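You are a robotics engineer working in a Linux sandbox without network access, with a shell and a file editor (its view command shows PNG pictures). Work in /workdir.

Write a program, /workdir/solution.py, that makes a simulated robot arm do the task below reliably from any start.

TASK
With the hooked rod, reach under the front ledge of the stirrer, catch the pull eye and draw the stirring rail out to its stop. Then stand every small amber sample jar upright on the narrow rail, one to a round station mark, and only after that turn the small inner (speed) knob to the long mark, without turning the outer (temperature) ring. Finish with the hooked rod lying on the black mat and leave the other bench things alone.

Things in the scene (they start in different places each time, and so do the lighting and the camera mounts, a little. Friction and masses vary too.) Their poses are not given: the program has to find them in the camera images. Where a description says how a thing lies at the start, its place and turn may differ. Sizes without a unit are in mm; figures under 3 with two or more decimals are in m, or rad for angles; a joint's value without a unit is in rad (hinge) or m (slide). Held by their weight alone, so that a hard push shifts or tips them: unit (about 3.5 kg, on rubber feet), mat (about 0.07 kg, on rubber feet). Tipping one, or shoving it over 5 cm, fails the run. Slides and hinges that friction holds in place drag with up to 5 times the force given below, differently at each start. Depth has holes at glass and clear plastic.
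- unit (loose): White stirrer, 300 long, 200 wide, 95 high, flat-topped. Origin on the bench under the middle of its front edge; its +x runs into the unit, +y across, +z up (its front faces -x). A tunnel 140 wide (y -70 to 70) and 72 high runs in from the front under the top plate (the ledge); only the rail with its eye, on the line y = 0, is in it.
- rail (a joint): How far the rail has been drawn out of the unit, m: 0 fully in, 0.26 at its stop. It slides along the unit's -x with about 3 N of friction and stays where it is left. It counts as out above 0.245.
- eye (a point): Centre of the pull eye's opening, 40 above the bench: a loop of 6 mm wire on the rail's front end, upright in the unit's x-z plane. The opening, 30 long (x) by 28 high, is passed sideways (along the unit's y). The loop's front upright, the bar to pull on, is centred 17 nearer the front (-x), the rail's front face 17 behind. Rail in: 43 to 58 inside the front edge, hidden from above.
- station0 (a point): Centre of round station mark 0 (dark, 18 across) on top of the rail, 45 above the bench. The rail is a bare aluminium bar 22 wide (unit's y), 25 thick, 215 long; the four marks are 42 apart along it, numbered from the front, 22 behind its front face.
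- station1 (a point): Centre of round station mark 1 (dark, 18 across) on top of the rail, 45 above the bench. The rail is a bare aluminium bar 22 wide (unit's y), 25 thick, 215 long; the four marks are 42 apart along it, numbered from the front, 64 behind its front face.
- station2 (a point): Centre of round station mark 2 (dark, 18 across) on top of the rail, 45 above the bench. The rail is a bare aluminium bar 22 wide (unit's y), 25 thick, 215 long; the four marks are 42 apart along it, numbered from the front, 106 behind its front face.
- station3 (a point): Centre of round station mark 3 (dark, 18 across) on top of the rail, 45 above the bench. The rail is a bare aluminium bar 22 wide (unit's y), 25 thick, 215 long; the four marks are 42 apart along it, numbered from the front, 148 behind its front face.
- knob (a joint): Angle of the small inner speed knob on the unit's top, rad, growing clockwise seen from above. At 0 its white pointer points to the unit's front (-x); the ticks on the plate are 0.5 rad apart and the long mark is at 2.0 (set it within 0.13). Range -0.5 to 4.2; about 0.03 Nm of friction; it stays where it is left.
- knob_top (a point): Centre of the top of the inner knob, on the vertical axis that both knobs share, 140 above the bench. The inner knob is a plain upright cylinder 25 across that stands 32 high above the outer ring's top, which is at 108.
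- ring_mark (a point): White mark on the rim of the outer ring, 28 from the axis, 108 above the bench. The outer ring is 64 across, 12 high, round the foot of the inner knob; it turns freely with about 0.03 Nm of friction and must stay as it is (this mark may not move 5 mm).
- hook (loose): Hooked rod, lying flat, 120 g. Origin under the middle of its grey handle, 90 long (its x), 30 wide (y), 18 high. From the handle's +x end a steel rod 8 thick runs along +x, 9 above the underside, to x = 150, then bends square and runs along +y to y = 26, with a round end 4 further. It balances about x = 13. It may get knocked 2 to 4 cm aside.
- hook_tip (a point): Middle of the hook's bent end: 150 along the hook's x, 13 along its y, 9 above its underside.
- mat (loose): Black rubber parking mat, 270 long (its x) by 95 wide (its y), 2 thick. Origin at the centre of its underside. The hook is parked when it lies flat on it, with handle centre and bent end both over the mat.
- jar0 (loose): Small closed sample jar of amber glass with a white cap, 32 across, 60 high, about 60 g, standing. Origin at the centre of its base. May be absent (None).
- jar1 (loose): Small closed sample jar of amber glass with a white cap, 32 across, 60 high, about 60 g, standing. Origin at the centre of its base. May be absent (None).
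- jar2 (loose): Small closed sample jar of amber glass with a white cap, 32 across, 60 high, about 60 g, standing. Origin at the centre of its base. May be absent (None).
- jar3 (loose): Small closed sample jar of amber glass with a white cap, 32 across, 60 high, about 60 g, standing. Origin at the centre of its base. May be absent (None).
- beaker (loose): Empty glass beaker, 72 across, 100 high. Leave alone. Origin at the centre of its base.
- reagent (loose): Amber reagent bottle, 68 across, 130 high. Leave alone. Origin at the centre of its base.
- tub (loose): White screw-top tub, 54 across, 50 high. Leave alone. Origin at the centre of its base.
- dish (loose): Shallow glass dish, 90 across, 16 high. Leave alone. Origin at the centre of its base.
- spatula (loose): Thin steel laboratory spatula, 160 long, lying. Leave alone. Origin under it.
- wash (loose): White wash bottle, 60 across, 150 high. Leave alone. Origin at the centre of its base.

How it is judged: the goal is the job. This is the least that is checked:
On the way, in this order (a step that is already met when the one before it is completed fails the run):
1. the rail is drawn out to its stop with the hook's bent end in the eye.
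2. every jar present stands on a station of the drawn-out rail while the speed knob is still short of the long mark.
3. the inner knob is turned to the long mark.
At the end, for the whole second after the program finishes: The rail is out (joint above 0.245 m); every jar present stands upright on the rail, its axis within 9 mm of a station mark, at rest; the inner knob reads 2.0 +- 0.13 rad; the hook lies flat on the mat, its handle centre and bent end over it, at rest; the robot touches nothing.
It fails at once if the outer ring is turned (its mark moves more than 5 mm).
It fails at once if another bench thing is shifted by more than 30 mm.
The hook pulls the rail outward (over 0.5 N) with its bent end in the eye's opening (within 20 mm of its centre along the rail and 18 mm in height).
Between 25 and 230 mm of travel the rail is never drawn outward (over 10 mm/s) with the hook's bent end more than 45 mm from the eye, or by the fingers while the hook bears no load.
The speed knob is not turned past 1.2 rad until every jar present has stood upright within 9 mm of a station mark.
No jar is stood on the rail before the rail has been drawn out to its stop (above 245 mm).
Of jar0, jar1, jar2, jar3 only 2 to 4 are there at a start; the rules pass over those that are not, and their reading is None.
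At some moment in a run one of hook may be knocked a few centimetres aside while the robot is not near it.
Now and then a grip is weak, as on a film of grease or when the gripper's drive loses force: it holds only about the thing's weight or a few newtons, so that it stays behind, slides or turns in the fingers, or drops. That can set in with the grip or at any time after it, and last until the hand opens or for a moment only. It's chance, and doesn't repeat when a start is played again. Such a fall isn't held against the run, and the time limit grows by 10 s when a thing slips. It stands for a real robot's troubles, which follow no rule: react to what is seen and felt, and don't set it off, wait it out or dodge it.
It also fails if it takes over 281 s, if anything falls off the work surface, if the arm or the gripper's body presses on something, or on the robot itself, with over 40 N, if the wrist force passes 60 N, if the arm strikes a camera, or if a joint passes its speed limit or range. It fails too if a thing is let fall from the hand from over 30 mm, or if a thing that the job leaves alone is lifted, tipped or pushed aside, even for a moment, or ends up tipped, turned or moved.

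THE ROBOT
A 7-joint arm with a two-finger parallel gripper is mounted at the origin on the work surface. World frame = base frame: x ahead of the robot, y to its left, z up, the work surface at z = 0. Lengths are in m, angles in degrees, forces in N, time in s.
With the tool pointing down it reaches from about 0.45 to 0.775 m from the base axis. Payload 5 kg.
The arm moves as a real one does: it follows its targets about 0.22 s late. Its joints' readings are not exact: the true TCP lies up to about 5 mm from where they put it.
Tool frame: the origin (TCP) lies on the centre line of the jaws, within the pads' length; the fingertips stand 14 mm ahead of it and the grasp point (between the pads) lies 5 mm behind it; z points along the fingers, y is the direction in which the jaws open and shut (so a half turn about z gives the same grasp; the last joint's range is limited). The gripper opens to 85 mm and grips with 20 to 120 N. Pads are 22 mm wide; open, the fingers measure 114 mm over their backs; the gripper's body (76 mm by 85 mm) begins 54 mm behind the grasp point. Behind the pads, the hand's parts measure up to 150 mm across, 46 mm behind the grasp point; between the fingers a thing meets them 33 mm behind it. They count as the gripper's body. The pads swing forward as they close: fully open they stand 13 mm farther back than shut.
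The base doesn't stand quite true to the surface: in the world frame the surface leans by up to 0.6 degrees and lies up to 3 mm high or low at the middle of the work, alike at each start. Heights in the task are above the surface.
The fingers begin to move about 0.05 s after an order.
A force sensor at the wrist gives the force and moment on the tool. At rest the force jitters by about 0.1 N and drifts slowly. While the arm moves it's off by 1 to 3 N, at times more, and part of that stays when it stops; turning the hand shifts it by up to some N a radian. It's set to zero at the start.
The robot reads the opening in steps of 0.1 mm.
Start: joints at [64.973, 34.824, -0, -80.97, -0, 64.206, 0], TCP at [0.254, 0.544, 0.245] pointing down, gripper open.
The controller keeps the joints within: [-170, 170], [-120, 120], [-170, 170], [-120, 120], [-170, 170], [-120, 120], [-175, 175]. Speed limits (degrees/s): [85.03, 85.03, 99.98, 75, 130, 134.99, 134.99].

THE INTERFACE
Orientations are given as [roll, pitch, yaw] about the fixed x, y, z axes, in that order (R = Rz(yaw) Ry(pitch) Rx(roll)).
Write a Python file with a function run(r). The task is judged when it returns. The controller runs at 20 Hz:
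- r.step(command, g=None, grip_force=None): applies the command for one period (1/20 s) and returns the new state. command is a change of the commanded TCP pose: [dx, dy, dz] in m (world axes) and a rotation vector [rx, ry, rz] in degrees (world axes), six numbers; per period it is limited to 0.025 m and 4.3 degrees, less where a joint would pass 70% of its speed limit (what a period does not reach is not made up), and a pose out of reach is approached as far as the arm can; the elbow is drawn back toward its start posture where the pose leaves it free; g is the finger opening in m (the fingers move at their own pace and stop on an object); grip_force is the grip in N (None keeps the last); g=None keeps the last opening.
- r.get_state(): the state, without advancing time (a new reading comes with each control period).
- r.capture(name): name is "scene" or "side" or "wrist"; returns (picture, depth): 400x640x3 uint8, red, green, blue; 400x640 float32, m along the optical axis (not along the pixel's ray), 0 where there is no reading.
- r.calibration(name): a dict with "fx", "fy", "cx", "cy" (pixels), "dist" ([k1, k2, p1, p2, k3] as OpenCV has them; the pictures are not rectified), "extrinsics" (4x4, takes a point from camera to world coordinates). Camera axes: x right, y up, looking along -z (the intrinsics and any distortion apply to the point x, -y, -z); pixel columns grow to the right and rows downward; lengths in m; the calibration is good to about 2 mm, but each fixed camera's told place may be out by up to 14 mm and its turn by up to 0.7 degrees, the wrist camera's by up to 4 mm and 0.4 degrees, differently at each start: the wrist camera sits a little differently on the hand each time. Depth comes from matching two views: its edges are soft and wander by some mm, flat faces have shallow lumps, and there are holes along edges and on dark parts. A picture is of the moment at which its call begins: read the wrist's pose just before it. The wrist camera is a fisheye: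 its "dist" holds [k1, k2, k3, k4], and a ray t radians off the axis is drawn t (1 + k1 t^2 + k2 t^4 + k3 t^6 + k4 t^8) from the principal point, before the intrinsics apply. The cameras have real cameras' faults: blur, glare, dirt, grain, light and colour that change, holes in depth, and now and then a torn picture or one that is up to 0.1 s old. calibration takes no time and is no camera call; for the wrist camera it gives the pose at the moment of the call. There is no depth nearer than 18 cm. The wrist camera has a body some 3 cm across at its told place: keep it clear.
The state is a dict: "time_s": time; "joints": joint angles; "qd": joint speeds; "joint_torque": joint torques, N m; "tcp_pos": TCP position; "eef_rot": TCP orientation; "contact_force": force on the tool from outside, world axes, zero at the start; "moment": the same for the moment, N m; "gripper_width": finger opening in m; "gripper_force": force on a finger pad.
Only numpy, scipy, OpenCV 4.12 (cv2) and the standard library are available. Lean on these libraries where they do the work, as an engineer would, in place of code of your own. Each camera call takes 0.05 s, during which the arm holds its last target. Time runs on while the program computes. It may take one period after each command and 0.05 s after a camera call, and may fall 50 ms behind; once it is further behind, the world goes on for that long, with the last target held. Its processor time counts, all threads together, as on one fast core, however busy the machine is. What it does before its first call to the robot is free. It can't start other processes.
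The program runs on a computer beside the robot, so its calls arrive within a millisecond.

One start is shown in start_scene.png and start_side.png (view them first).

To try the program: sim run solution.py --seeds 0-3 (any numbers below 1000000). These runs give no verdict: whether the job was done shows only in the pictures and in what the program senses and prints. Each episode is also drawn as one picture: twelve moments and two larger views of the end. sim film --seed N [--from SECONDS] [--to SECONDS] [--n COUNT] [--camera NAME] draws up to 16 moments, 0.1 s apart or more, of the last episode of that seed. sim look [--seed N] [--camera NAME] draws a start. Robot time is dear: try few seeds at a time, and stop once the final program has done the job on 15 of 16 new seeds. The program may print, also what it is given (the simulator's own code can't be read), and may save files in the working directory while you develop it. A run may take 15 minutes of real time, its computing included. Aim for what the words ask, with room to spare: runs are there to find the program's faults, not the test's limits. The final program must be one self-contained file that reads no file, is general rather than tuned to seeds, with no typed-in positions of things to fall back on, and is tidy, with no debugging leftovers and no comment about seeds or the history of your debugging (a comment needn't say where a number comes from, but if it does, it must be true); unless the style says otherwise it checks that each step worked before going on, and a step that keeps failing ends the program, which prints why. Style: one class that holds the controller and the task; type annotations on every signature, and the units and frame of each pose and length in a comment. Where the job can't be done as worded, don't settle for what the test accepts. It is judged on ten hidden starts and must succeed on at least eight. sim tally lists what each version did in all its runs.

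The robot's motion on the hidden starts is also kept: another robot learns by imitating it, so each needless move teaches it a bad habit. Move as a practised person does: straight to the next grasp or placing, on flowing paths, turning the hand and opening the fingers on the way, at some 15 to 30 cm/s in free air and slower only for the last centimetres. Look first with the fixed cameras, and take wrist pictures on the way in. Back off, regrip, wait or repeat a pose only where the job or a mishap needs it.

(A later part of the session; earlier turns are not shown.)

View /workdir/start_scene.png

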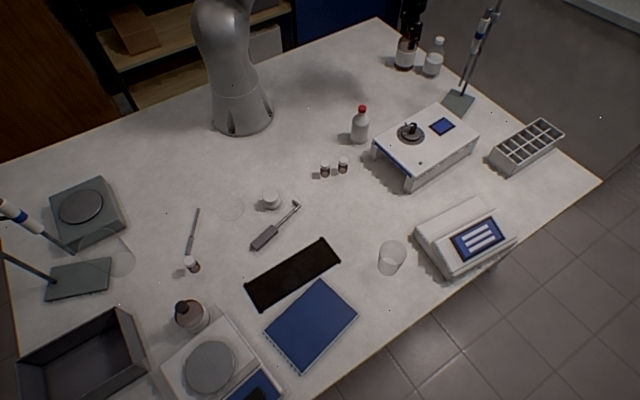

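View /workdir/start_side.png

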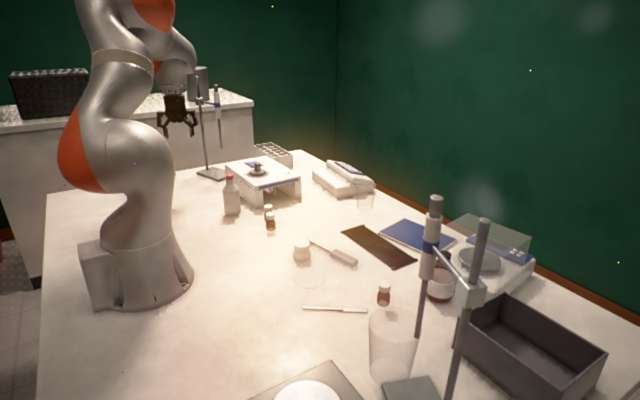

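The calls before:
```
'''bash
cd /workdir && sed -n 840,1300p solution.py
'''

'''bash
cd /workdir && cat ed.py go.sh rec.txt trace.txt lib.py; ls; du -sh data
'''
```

```text
                    and self.settle(0.008, struck)):
                break
            struck = self.feeler(self.unit_axis(-np.pi / 2), 3.5)
            if self.move(self.rail_pose(self.eye + 0.001, 0.0), 0.05, struck) and self.settle(0.008, struck):
                return True
            print("The bent end struck the loop: feeling for the eye.")
            self.move(self.rail_pose(self.eye, BESIDE_EYE), 0.06)
            self.eye, self.eye_known = self.eye - 0.01, False
        self.move(entry, NEAR)
        return False

    def choose_swing(self) -> float:
        """Least angle (rad) off the rail's line at which hand and hook pass what stands near it."""
        parts, swings = self.hand_parts(0.03) + [self.hook_load()], np.radians([0, 7, 14, 21])
        lane = self.clutter[self.box_distance(self.to_local(self.unit, self.clutter[:, :2]), PULL_LANE) < 0.06]
        room = [min(self.clearance(self.rail_pose(x, 0.0, swing), parts, lane)
                    for x in np.linspace(-0.06, EYE_OUT - 0.02, 7)) for swing in swings]
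        return swings[np.argmax(np.minimum(room, 0.01))]

    def pull_rail(self) -> bool:
        """With the bent end in the eye, draw the rail out until its stop is felt."""
        inward, stop_x, swing = self.unit_axis(0), EYE_OUT - EYE_TO_PULL, self.choose_swing()
        idle, periods = np.mean(self.forces, axis=0), count(1)

        def slipping() -> bool:
            return self.weak() or (next(periods) % 5 == 0 and self.hook_slipped())

        start, self.grip_force = self.tip()[0], HOOK_FORCE
        slow_x = min(start, stop_x + 0.012)
        held = self.move(self.rail_pose(start, 0.0), 0.05)
        for x, turn, speed in ((start - 0.025, 0.0, 0.06), (start - 0.1, swing, NEAR), (slow_x, swing, NEAR)):
            held = held and self.move(self.rail_pose(max(x, slow_x), 0.0, turn), speed, slipping)
        # The stirrer slides at little more than the rail's drag, so the last stretch is slow and short.
        felt, drag = False, 0.0
        while held and not felt and self.tip()[0] > stop_x - 0.007:
            if self.tip()[0] > stop_x + 0.005:
                drag = (np.mean(self.forces, axis=0) - idle) @ inward
            self.advance(self.rail_pose(stop_x - 0.012, 0.0, swing), 0.025)
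            pull = (self.state["contact_force"] - idle) @ inward
            felt, held = self.tip()[0] < stop_x + 0.005 and pull > max(drag + 2.5, 8.0), not self.weak()
        self.halt()
        self.eye = self.tip()[0] + EYE_TO_PULL
        self.rail_out = self.eye_known = held and (felt or drag > 10.0) and not self.hook_slipped()
        return self.rail_out

    def unthread_hook(self) -> None:
        """Ease off the bar and take the bent end sideways out of the eye."""
        self.move(self.shifted(0.007, 0.0), 0.06)
        self.move(self.shifted(0.0, BESIDE_EYE - 0.008), 0.1)
        self.move(self.shifted(-0.017, -0.01), NEAR)

    def park_hook(self) -> bool:
        """Lay the held hook in the middle of the mat."""
        yaw = self.target[3] + self.wrap(self.mat[2] - self.target[3], np.pi)
        tip = self.to_world(np.array([*self.mat[:2], yaw]), (0.087, HOOK_TIP[1] / 2))
        rest = self.hook_pose(tip, MAT_HEIGHT + HOOK_TIP[2], yaw)
        if not self.travel(rest + 0.022 * UP, self.hook_load()):
            return False
        self.set_down(rest, 0.0045)
        self.hook = self.shifted(-self.grip_x, 0.0)[[0, 1, 3]]
        self.release()
        self.move(self.target + 0.04 * UP, NEAR)
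        return True

    def use_hook(self) -> None:
        """Draw the rail out, unless it is out, and lay the hook on the mat; regrip after a slip."""
        for _ in range(TRIES + 2):
            in_eye = self.pick_hook()
            if self.rail_out and not in_eye:
                held = self.lift_hook()
            else:
                in_eye = in_eye or self.thread_hook()
                held = in_eye and self.pull_rail()
                if held:
                    self.unthread_hook()
                    in_eye = False
            if held and self.park_hook():
                return
            print("The hook slipped or missed the eye: gripping it anew.")
            self.let_go_of_hook(in_eye)
        raise RuntimeError("cannot " + ("park the hook" if self.rail_out else "draw the rail out"))

    def hook_parked(self) -> bool:
        """Whether the scene camera shows the hook's handle and bent end well over the mat."""
        shots = [self.look("scene") for _ in range(2)]
        if not (self.find_hook(shots, self.hook, (-0.14, 0.25, -0.16, 0.16), 25)
                or self.find_hook(shots, np.zeros(3), WORK_AREA, 180)):
            raise RuntimeError("the scene camera does not show the hook")
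        points = self.to_local(self.mat, self.to_world(self.hook, [(0.0, 0.0), HOOK_TIP[:2]]))
        return bool(np.all(self.box_distance(points, MAT_BOX) < -0.012))

    # ------------------------------------------------------------------ the jars

    def measure_marks(self, shots: list[Shot]) -> None:
        """Correct the rail's place by the free station marks that wrist shots show."""
        cell, reach, size = 0.0005, 0.012, MARK_RADIUS + 0.004
        area, offsets = (-size - reach, size + reach, -size - 0.008, size + 0.008), []
        own = self.grid((-size, size, -0.0105, 0.0105), cell)
        mark = np.float32(np.clip((np.linalg.norm(own, axis=-1) - MARK_RADIUS) / cell, -1, 1))
        for shot in shots:
            for number in set(range(len(STATIONS))) - self.placed:
                at = self.station(number)
                grey = self.top_view(shot, np.array([*at, self.unit[2]]), area, cell,
                                     self.bench(at) + RAIL_HEIGHT, last_row=215).mean(axis=2)
                if not np.isnan(grey).any():
                    _, score, _, best = cv2.minMaxLoc(cv2.matchTemplate(grey, mark, cv2.TM_CCOEFF_NORMED))
                    if score > 0.7:
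                        offsets.append(np.array([area[0], area[2]]) + cell * np.array(best) - own[0, 0])
        if offsets:
            along, across = np.median(offsets, axis=0)
            self.eye, self.rail_y, self.marks_seen = self.eye + along, self.rail_y + across, True

    def cap_edge(self, shot: Shot) -> float:
        """How far ahead of the TCP (m) the held jar's white cap gives way to its amber glass in
        a wrist shot. It grows by about 0.42 of any distance that the jar slides down."""
        area, cell = (0.004, 0.036, -0.006, 0.006), 0.0004
        view = self.top_view(shot, shot["hand"][[0, 1, 3]], area, cell, shot["hand"][2]).mean(axis=0)
        rise = ndimage.gaussian_filter1d((view[:, 0] - view[:, 2]) / (view[:, 0] + view[:, 2] + 10), 3, order=1)
        peaks = (rise == ndimage.maximum_filter1d(rise, 9)) & (rise >= 0.4 * rise.max())
        return area[0] + cell * int(np.argmax(peaks))

    def jar_yaw(self, jar: Array, things: Array) -> float:
        """Hand yaw, near the rail's, with room for the fingers round [x, y, base height] (m, world)."""
        yaws, parts = self.unit[2] + np.radians(np.arange(-130, 91, 10)), self.hand_parts(OPEN)
        return max(yaws[np.abs(yaws - np.arctan2(jar[1], jar[0])) < WRIST_RANGE],
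                   key=lambda yaw: self.clearance(self.pose_at(jar, jar[2] + JAR_GRIP_HEIGHT, yaw), parts, things)
                   - 0.003 * abs(yaw - self.unit[2]))

    def pick_jar(self, jar: Array) -> bool:
        """Grip the jar that stands near [x, y, base height] (m, world), and strike it off the list."""
        self.opening, yaw = OPEN, self.jar_yaw(jar, self.obstacles(but=jar))
        shots = self.sight(self.pose_at(jar, jar[2] + 0.165, yaw))
        self.jars = [other for other in self.jars if other is not jar]
        if (xy := self.find_disc(shots, jar, 0.025, CAP_RADIUS, jar[2] + JAR_HEIGHT)) is None:
            return False
        self.sound(shots, xy)
        grasp = self.pose_at(xy, jar[2] + JAR_GRIP_HEIGHT, yaw)
        self.advance(grasp + 0.06 * UP, NEAR)
        if self.rail_out and not self.marks_seen:
            self.measure_marks(shots[1:])
        return self.descend(grasp, 0.06) and self.grip(2 * JAR_RADIUS)

    def carry_jar(self, xy: Array, height: float, yaw: float) -> bool:
        """Lift the gripped jar and stand it at world xy and a height (m), with the hand at a yaw."""
        edge, rest = self.cap_edge(self.look("wrist")), self.pose_at(xy, height + JAR_GRIP_HEIGHT, yaw)
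        if not (self.lift(0.045, self.grip_force) and self.travel(rest + 0.04 * UP, JAR_LOAD)):
            return False
        first, shots = self.rail_out and not self.placed, []
        for period in range(6):
            self.advance(rest + 0.018 * UP, 0.075)
            if period == 5 or (period == 3 and first):
                shots.append(self.look("wrist"))
        if self.empty():
            return False
        if first:
            before = self.station(0)
            self.measure_marks(shots)
            rest[:2] += self.station(0) - before
        slid = np.clip((self.cap_edge(shots[-1]) - edge) / 0.42, 0.0, 0.03)
        if not (self.set_down(rest, 0.0025 + 1.25 * slid * (slid > 0.002)) or self.empty()):
            raise RuntimeError("no support is felt under the jar")
        self.release()
        self.move(self.target + 0.055 * UP, 0.7 * FREE)
        return True

    def free_spots(self, near: Array) -> Array:
        """Bare spots (m, world xy) well within reach and out of the rail's way, nearest to xy first."""
        spots = self.bare[np.abs(np.hypot(*self.bare.T) - 0.58) < 0.13]
        spots = spots[(self.box_distance(self.to_local(self.mat, spots), MAT_BOX) > 0.04)
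                      & (self.hook_distance(self.to_local(self.hook, spots)) > 0.06)]
        if not self.rail_out:
            spots = spots[self.box_distance(self.to_local(self.unit, spots), PULL_LANE) > 0.05]
        return spots[np.argsort(np.linalg.norm(spots - near[:2], axis=1))]

    def clear_lane(self) -> None:
        """Stand aside any jar that the rail, the hook or the hand would run into."""
        for _ in range(2 * TRIES):
            blocking = [jar for jar in self.jars if
                        self.box_distance(self.to_local(self.unit, jar[:2]), PULL_LANE) < JAR_RADIUS + 0.008]
            if not blocking:
                return
            things, parts = self.obstacles(but=blocking[0]), self.hand_parts(OPEN) + [JAR_LOAD]
            for spot in self.free_spots(blocking[0])[:400:2]:
                if self.clearance(self.pose_at(spot, JAR_GRIP_HEIGHT, self.unit[2]), parts, things) > 0.014:
                    break
            else:
                raise RuntimeError("no room to stand a jar out of the rail's way")
            if self.pick_jar(blocking[0]) and self.carry_jar(spot, 0.0, self.unit[2]):
                self.jars.append(np.array([*spot, 0.0]))
            else:
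                self.seek_jar(self.target[:2])
        raise RuntimeError("cannot clear the rail's way")

    def tilted_room(self, pose: Array, opening: float, things: Array) -> float:
        """Clearance (m) of the hand at a pose that may be pitched; negative if out of reach."""
        wrist = pose[:3] - self.rotation(pose).apply([0.0, 0.0, WRIST_TO_TCP])
        turn = abs(self.wrap(pose[3] - np.arctan2(pose[1], pose[0])))
        if not 0.46 < np.linalg.norm(wrist - SHOULDER) < 0.77 or turn > WRIST_RANGE - abs(pose[4]):
            return -1.0
        return self.clearance(pose, self.hand_parts(opening, pose[4]), things)

    def side_grasp(self, jar: Array, turn: float, pitch: float) -> Array:
        """Pose for gripping a fallen jar (its frame), the hand turned (rad) from its axis and pitched."""
        xy = self.to_world(jar, (-0.004 * abs(np.cos(turn)), 0.0))
        return self.pose_at(xy, JAR_RADIUS + 0.005, self.nearest_yaw(xy, jar[2] + turn), pitch)

    def swing_over(self, goal: Array) -> None:
        """Rise clear of everything and go over a pose that may be pitched. The hand turns only while
        upright, which keeps the wrist away from the base."""
        start = self.pose_at(self.target, max(self.target[2], 0.17), *self.target[3:])
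        end = self.pose_at(goal, 0.17, *goal[3:])
        upright = [pose * [1, 1, 1, 1, 0] for pose in (start, end)] if abs(end[3] - start[3]) > 0.3 else []
        for pose in (start, *upright, end):
            self.move(pose, 0.7 * FREE)
        self.settle(0.01)

    def move_fallen_jar(self, grasp: Array, rest: Array, width: float) -> None:
        """Grip a fallen jar across a width (m) at one pose and let go of it at another."""
        self.opening = width + 0.018
        self.swing_over(grasp)
        if self.descend(grasp, 0.04) and self.grip(width) and self.lift(0.04, 40.0):
            self.swing_over(rest)
            if not self.empty():
                self.move(rest + 0.03 * UP, NEAR)
                self.grip_force = 20.0
                self.set_down(rest, 0.006)
        self.release(width + 0.022)

    def right_jar(self, jar: Array) -> Array:
        """Stand a fallen jar (its frame) up on the bench: grip it with the hand leaning over its cap
        and pitch the hand a quarter turn. If there is no room for that, lay it where there is.
        Returns the world xy (m) at which to look for it next."""
        lean, across = np.radians(-50), 2 * JAR_RADIUS
        things = np.vstack([self.obstacles(), np.c_[self.blind, np.tile([0.004, 0.1], (len(self.blind), 1))],
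                            [[*self.to_world(self.hook, (x, 0.0)), 0.02, 0.025] for x in np.arange(-0.04, 0.16, 0.02)]])
        spots = [xy for xy in self.free_spots(jar)[::4] if np.min(np.linalg.norm(things[:, :2] - xy, axis=1)) > 0.06]
        # Frames that lie across the arm's own direction, so that a leaning hand stays within reach.
        turns = sorted(np.radians([-115, -90, -65, 65, 90, 115]),
                       key=lambda turn: abs(self.wrap(np.arctan2(jar[1], jar[0]) + turn - jar[2])))
        places = [np.array([*xy, np.arctan2(xy[1], xy[0]) + turn]) for xy in spots[:80] for turn in turns[:4]]
        grasp = self.side_grasp(jar, np.pi, lean)
        if self.tilted_room(grasp, across + 0.018, things) > 0.005:
            width = across
            rests = (self.pose_at(place, JAR_HEIGHT / 2 - 0.004, self.nearest_yaw(place, place[2] + np.pi),
                                  lean + np.pi / 2) for place in places)
        else:
            room, _, turn, pitch, width = max(
                (self.tilted_room(self.side_grasp(jar, turn, pitch), width + 0.018, things), -abs(pitch), turn, pitch, width)
                for turn, width in ((0.0, across), (np.pi, across), (np.pi / 2, JAR_HEIGHT), (-np.pi / 2, JAR_HEIGHT))
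                for pitch in np.radians([0, -15, 15, -30, 30]))
            if room < -0.002:
                raise RuntimeError("a fallen jar lies where the hand cannot get at it")
            grasp = self.side_grasp(jar, turn, pitch)
            rests = (self.side_grasp(place, turn, pitch) for place in places
                     if self.tilted_room(self.side_grasp(place, np.pi, lean), OPEN, things) > 0.014)
        rest = next((pose for pose in rests if self.tilted_room(pose, width + 0.022, things) > 0.01), None)
        if rest is None:
            raise RuntimeError("no room to stand a fallen jar up")
        self.move_fallen_jar(grasp, rest, width)
        return self.target[:2]

    def seek_jar(self, near: Array) -> None:
        """Look down on world xy (m) for a jar that has been missed or lost. List it if it stands,
        and stand it up if it has fallen. If it isn't there, the scene camera will have to find it."""
        print("A jar was missed or lost: looking for it.")
        self.release()
        for _ in range(2 * TRIES):
            self.move(self.pose_at(self.target, max(self.target[2], 0.15), *self.target[3:]), 0.7 * FREE)
            self.travel(self.pose_at(near, 0.24, self.target[3]))
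            self.settle(0.003)
            shots = [self.look("wrist") for _ in range(3)]
            if standing := self.find_jars(shots):
                self.jars += standing
                return
            if (fallen := self.find_fallen_jar(shots, near, 0.22)) is not None:
                self.sound(shots, fallen[:2])
                near = self.right_jar(fallen)
            elif (fallen := self.find_fallen_jar([self.look("scene") for _ in range(3)], near, 0.4)) is not None \
                    and np.linalg.norm(fallen[:2] - near[:2]) > 0.02:
                near = fallen[:2]
            else:
                return
        raise RuntimeError("cannot stand a fallen jar up")

    def check_rail(self) -> None:
        """Rise over the rail toward the knob, and give up each station whose jar is not well on it."""
        self.travel(self.pose_at(self.station(0), 0.2, self.unit[2]))
        onward, shots = self.pose_at(self.knob, 0.25, self.unit[2]), []
        while len(shots) < 4:
            for _ in range(3):
                self.advance(onward, 0.15)
            if self.hand()[2] > 0.18:
                shots.append(self.look("wrist"))
        for number in sorted(self.placed):
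            self.advance(onward, 0.15)
            xy = self.find_disc(shots, self.station(number), 0.02, CAP_RADIUS, RAIL_HEIGHT + JAR_HEIGHT)
            if xy is None or np.linalg.norm(xy - self.station(number)) > 0.006:
                print(f"The jar at station {number} is not well on its mark.")
                self.placed.remove(number)
                if xy is not None:
                    self.jars.append(np.array([*xy, RAIL_HEIGHT]))

    def load_rail(self) -> None:
        """Stand every jar on a station, from the inside out, and see that they are all there."""
        for _ in range(self.jar_count + 2 * TRIES):
            if not self.jars:
                self.check_rail()
                self.jars += self.find_jars([self.look("scene") for _ in range(3)])
                self.jar_count = min(max(self.jar_count, len(self.placed) + len(self.jars)), len(STATIONS))
                if len(self.placed) == self.jar_count:
                    return
                if not self.jars:
                    self.seek_jar(self.station(1))
                if not self.jars:
                    raise RuntimeError("a jar is missing")
            jar = min(self.jars, key=lambda j: np.linalg.norm(j[:2] - self.unit[:2]) - 10 * j[2])
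            gripped = self.pick_jar(jar)
            number = max(set(range(self.jar_count)) - self.placed)
            if not (self.marks_seen or self.placed):  # keep a mark free ahead, where the camera looks
                number = min(number, len(STATIONS) - 2)
            if gripped and self.carry_jar(self.station(number), RAIL_HEIGHT, self.unit[2]):
                self.placed.add(number)
            else:
                self.seek_jar(self.target[:2])
        raise RuntimeError("cannot stand all the jars on the rail")

    # ------------------------------------------------------------------ the knob

    def pointer_angle(self, shot: Shot) -> tuple[float, float]:
        """The knob's angle (rad) in a wrist shot, and how much the pointer stands out (log ratio)."""
        area, cell = (-0.018, 0.018) * 2, 0.00025  # m, round the knob's axis, along the unit's axes
        view = self.top_view(shot, np.array([*self.knob, self.unit[2]]), area, cell,
                             self.bench(self.knob) + KNOB_HEIGHT)
        light = cv2.GaussianBlur(np.log(np.nan_to_num(view).mean(axis=2) + 5), (0, 0), 1.5)
        angles = np.arange(-0.6, 4.3, 0.015)
        along = np.stack([-np.cos(angles), np.sin(angles)], axis=-1)[:, None, None]
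        # For each angle, a strip about the pointer's line: [angle, radius, sideways, xy].
        strip = (along * np.linspace(0.002, 0.009, 8)[:, None, None]
                 + along[..., ::-1] * [1, -1] * cell * np.arange(-20, 21)[:, None])
        at = (strip - area[0]) / cell
        profile = ndimage.map_coordinates(light, [at[..., 1], at[..., 0]], order=1)
        # The bar's two edges, 3.5 mm apart, line up all along the strip only at the true angle.
        edges = profile[..., 4:-12] - profile[..., :-16] + profile[..., 12:-4] - profile[..., 16:]
        scores = np.sqrt(np.clip(edges, 0, None)).mean(axis=1).max(axis=1) ** 2
        best = int(np.argmax(ndimage.gaussian_filter1d(scores, 3)))
        return float(angles[best]), float(scores[best])

    def read_knob(self) -> float:
        """The inner knob's angle (rad), once two wrist pictures agree on it."""
        angles = []
        for _ in range(TRIES + 2):
            angle, contrast = self.pointer_angle(self.look("wrist"))
            if contrast > 0.08:
                angles.append(angle)
            if len(angles) > 1 and abs(angles[-1] - angles[-2]) < 0.05:
                return float(np.mean(angles[-2:]))
        raise RuntimeError("cannot read the knob's pointer")

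    def turn_knob(self) -> None:
        """Turn the inner knob to the long mark, with the fingertips well above the outer ring."""
        self.opening = OPEN
        height = KNOB_HEIGHT - 0.008
        for _ in range(TRIES):
            shots = self.sight(self.pose_at(self.knob, 0.245, self.unit[2]))
            if (xy := self.find_disc(shots, self.knob, 0.03, KNOB_RADIUS, KNOB_HEIGHT)) is not None:
                self.knob = xy
                self.sound(shots, xy)
                if self.descend(self.pose_at(xy, height, self.unit[2]), 0.04):
                    break
        else:
            raise RuntimeError("cannot get the fingers round the knob")
        for tries_left in range(TRIES, -1, -1):
            turn = KNOB_GOAL - self.read_knob()
            if abs(turn) < 0.06:
                break
            if not tries_left:
                raise RuntimeError("the knob does not follow the fingers")
            yaw = max(self.target[3], self.unit[2] - 2.6 + turn)  # leave the last joint room
            self.move(self.pose_at(xy, height, yaw), NEAR)
            self.settle(0.0015)
            if self.grip(2 * KNOB_RADIUS, 35.0):
                self.move(self.pose_at(xy, height, yaw - turn), NEAR, self.weak)
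                self.settle(0.0015)
            self.release()
        self.move(self.target + 0.04 * UP, NEAR)

    # ------------------------------------------------------------------ the task

    def perform(self) -> None:
        self.calibrate_mount()
        self.survey()
        self.measure_unit()
        self.clear_lane()
        self.use_hook()
        self.load_rail()
        self.turn_knob()
        for _ in range(TRIES):
            self.settle(0.003)
            if self.hook_parked():
                return
            print("The hook is not well on the mat: parking it again.")
            self.use_hook()
            self.move(self.target + 0.06 * UP, FREE)
        raise RuntimeError("the hook does not stay on the mat")


def run(r: Any) -> None:
    try:
        StirrerTask(r).perform()
        print("Done.")
    except RuntimeError as reason:
        print(f"Stopped: {reason}.")
```

```text
s=open('solution.py').read()
def rep(a,b,n=1):
    global s
    assert s.count(a)==n,(a,s.count(a)); s=s.replace(a,b)
def between(a,b,new):
    global s
    i=s.index(a);j=s.index(b,i); s=s[:i]+new+s[j:]
def save(): open('solution.py','w').write(s)
#!/bin/bash
# go.sh seed plan
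f=dev_$1.py; cat solution.py rec.txt trace.txt > $f; echo "_PLAN=$2" >> $f; echo "$3" >> $f
sed -i "s/k=len(_g.glob('\/workdir\/data\/r\*.pkl'))/k=$((100+$1))/" $f; rm -f data/s$((100+$1))_*
sim run $f --seeds $1-$1; rm $f

import pickle as _p, sys as _s, glob as _g, traceback as _tb
np.set_printoptions(suppress=True, precision=4, linewidth=200)
class _Rec:
    def __init__(s, r): s.r=r; s.k=k=len(_g.glob('/workdir/data/r*.pkl')); _print('saving',k); s.n=0; s.f=open('/workdir/data/r%d.pkl'%k,'wb',buffering=0); s.t=None; s.F=[]
    def get_state(s): return _mask(s,s.r.get_state())
    def calibration(s,n): return s.r.calibration(n)
    def where(s):
        f=_s._getframe(2);out=[]
        while f: out.append(f.f_code.co_name); f=f.f_back
        return out[:out.index('run')]
    def capture(s,n):
        c=s.r.calibration(n); st=s.r.get_state(); x=s.r.capture(n)
        t=s.t
        s.n+=1; f=open('/workdir/data/s%d_%03d.bin'%(s.k,s.n),'wb')
        _p.dump(dict(name=n,cal=c,state=st,img=x,where=s.where(),task={k:(v.copy() if hasattr(v,'copy') else v) for k,v in vars(t).items() if k not in('robot','lenses','clutter')}),f); f.close(); return x
    def step(s,c,g=None,f=None):
        c,g,f=_fault(s,c,g,f)
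        st=s.r.step(c,g,f); s.F.append(st["contact_force"]); st=_mask(s,st); _p.dump((st,np.r_[s.t.sent_position,s.t.target[3:]],g,s.where()),s.f); return st
_PLAN=[]   # (function name, n-th period inside it, kind)
_S=dict(n={},kind=None,left=0)
def _mask(s,st):
    if _S['kind']=='grease': st=dict(st,gripper_force=s.t.grip_force)
    return st
def _fault(s,c,g,f):
    w=s.where()
    for i,(fn,n,kind) in enumerate(_PLAN):
        if all(x in w for x in fn.split('+')):
            _S['n'][i]=_S['n'].get(i,0)+1
            if _S['n'][i]==n: _S.update(kind=kind,left=5,w=s.t.state['gripper_width']); print('INJECT',kind,fn,s.t.hand()[:3])
    if _S['kind']=='drop':
        _S['left']-=1; g=max(g,_S['w']+.012)
        if not _S['left']: _S['kind']=None
    elif _S['kind']:
        if g>0.02: _S['kind']=None
        else: g=0.02995
    return c,g,f
_print=print
def run(r):
    R=_Rec(r)
    globals()['print']=lambda *a:_print('[%.1f]'%r.get_state()['time_s'],*a)
    t=R.t=StirrerTask(R)
    try: _main(t)
    except Exception: _print(_tb.format_exc()[-600:])
def _main(t): t.perform()
def _wrap(name,show):
    f=getattr(StirrerTask,name)
    def g(self,*a,**k):
        pre=(self.eye,self.rail_y); x=f(self,*a,**k); m=show(self,a,x,pre)
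        if m is not None: print(name,m)
        return x
    setattr(StirrerTask,name,g)
_wrap('survey',lambda t,a,x,p:(len(t.jars),t.mount_shift*1e3))
_wrap('measure_hook',lambda t,a,x,p:(x and np.array(x),t.hook))
_wrap('pull_rail',lambda t,a,x,p:(bool(x),'eye %.1f'%(t.eye*1e3),'drag %.1f'%np.median([s@t.unit_axis(0) for s in t.robot.F[-40:]]),'peak %.1f'%np.max([s@t.unit_axis(0) for s in t.robot.F[-5:]])))
_wrap('measure_marks',lambda t,a,x,p:(t.marks_seen,(np.array([t.eye,t.rail_y])-p)*1e3))
_wrap('hook_slipped',lambda t,a,x,p:x or None)
_wrap('set_down',lambda t,a,x,p:(x,'dz %.1f doubt %.1f F %.0f'%((t.hand()[2]-a[0][2])*1e3,a[1]*1e3,t.state['contact_force'][2])))
_wrap('find_disc',lambda t,a,x,p:'none' if x is None else ('%.3f'%a[4],((t.to_local(t.unit,x)-t.to_local(t.unit,a[1][:2]))*1e3).round(0)))
_wrap('read_knob',lambda t,a,x,p:round(x,3))
_wrap('hook_parked',lambda t,a,x,p:(x,t.to_local(t.mat,t.to_world(t.hook,[(0,0),HOOK_TIP[:2]])).ravel()*1e3))
_wrap('find_fallen_jar',lambda t,a,x,p:(a[0][0]['name'],x))
_wrap('move_fallen_jar',lambda t,a,x,p:a)
import pickle,cv2,numpy as np
def rays(c,fish):
    u,v=np.meshgrid(np.arange(640.),np.arange(400.))
    K=np.array([[c['fx'],0,c['cx']],[0,c['fy'],c['cy']],[0,0,1]])
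    p=np.stack([u,v],-1).reshape(-1,1,2)
    n=(cv2.fisheye.undistortPoints(p,K,np.array(c['dist'])) if fish else cv2.undistortPoints(p,K,np.array(c['dist']))).reshape(400,640,2)
    return np.dstack([n[...,0],-n[...,1],-np.ones((400,640))])
def cloud(c,d,fish=False):
    T=c['extrinsics']; return (rays(c,fish)*d[...,None])@T[:3,:3].T+T[:3,3]
def proj(c,P,fish=False):
    T=c['extrinsics']; q=((P.reshape(-1,3)-T[:3,3])@T[:3,:3])*[1,-1,-1]
    K=np.array([[c['fx'],0,c['cx']],[0,c['fy'],c['cy']],[0,0,1]])
    f=cv2.fisheye.projectPoints if fish else cv2.projectPoints
    return f(q.reshape(-1,1,3),np.zeros(3),np.zeros(3),K,np.array(c['dist']))[0].reshape(P.shape[:-1]+(2,))
def cmap(z,lo,hi,valid):
    im=cv2.applyColorMap((np.clip((z-lo)/(hi-lo),0,1)*255).astype(np.uint8),cv2.COLORMAP_TURBO); im[~valid]=0; return im
def load(k):
    f=open(f'/workdir/data/r{k}.pkl','rb');log=[];shots=[]
    while True:
        try:x=pickle.load(f)
        except Exception:break
        (shots if isinstance(x,dict) else log).append(x)
    import glob
    shots+=[pickle.load(open(p,'rb')) for p in sorted(glob.glob(f'/workdir/data/s{k}_*.bin'))]
    return log,shots
def tile(ims,n):
    ims=list(ims)
    while len(ims)%n: ims.append(ims[0]*0)
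    return np.vstack([np.hstack(ims[i:i+n]) for i in range(0,len(ims),n)])
np.set_printoptions(suppress=True,precision=4,linewidth=200)
class Replay:
    def __init__(s,k):
        import solution as S
        s.c=pickle.load(open('/workdir/data/g0.pkl','rb'));s.log,s.shots=load(k);s.sh=s.shots[0];s.t=S.StirrerTask(s)
    def get_state(s):return s.sh['state']
    def calibration(s,n):return s.sh['cal'] if n==s.sh['name'] else s.c[n][0]
    def capture(s,n):return s.sh['img']
    def use(s,sh):
        s.sh=sh;vars(s.t).update({k:(v.copy() if hasattr(v,'copy') else v) for k,v in sh['task'].items()});return s.t.look(sh['name'])
    def sel(s,w,name=None): return [x for x in s.shots if w in x['where'] and name in(None,x['name'])]
def show(im): return np.clip(im[...,::-1]*(170/np.percentile(im,70)),0,255).astype(np.uint8)
data
dev.py
ed.py
ex1.py
exp.txt
go.sh
grab.py
lib.py
o4
o5
o6
off.py
pics
rec.txt
solution.py
start_scene.png
start_side.png
trace.txt
v.py
663M	data
```

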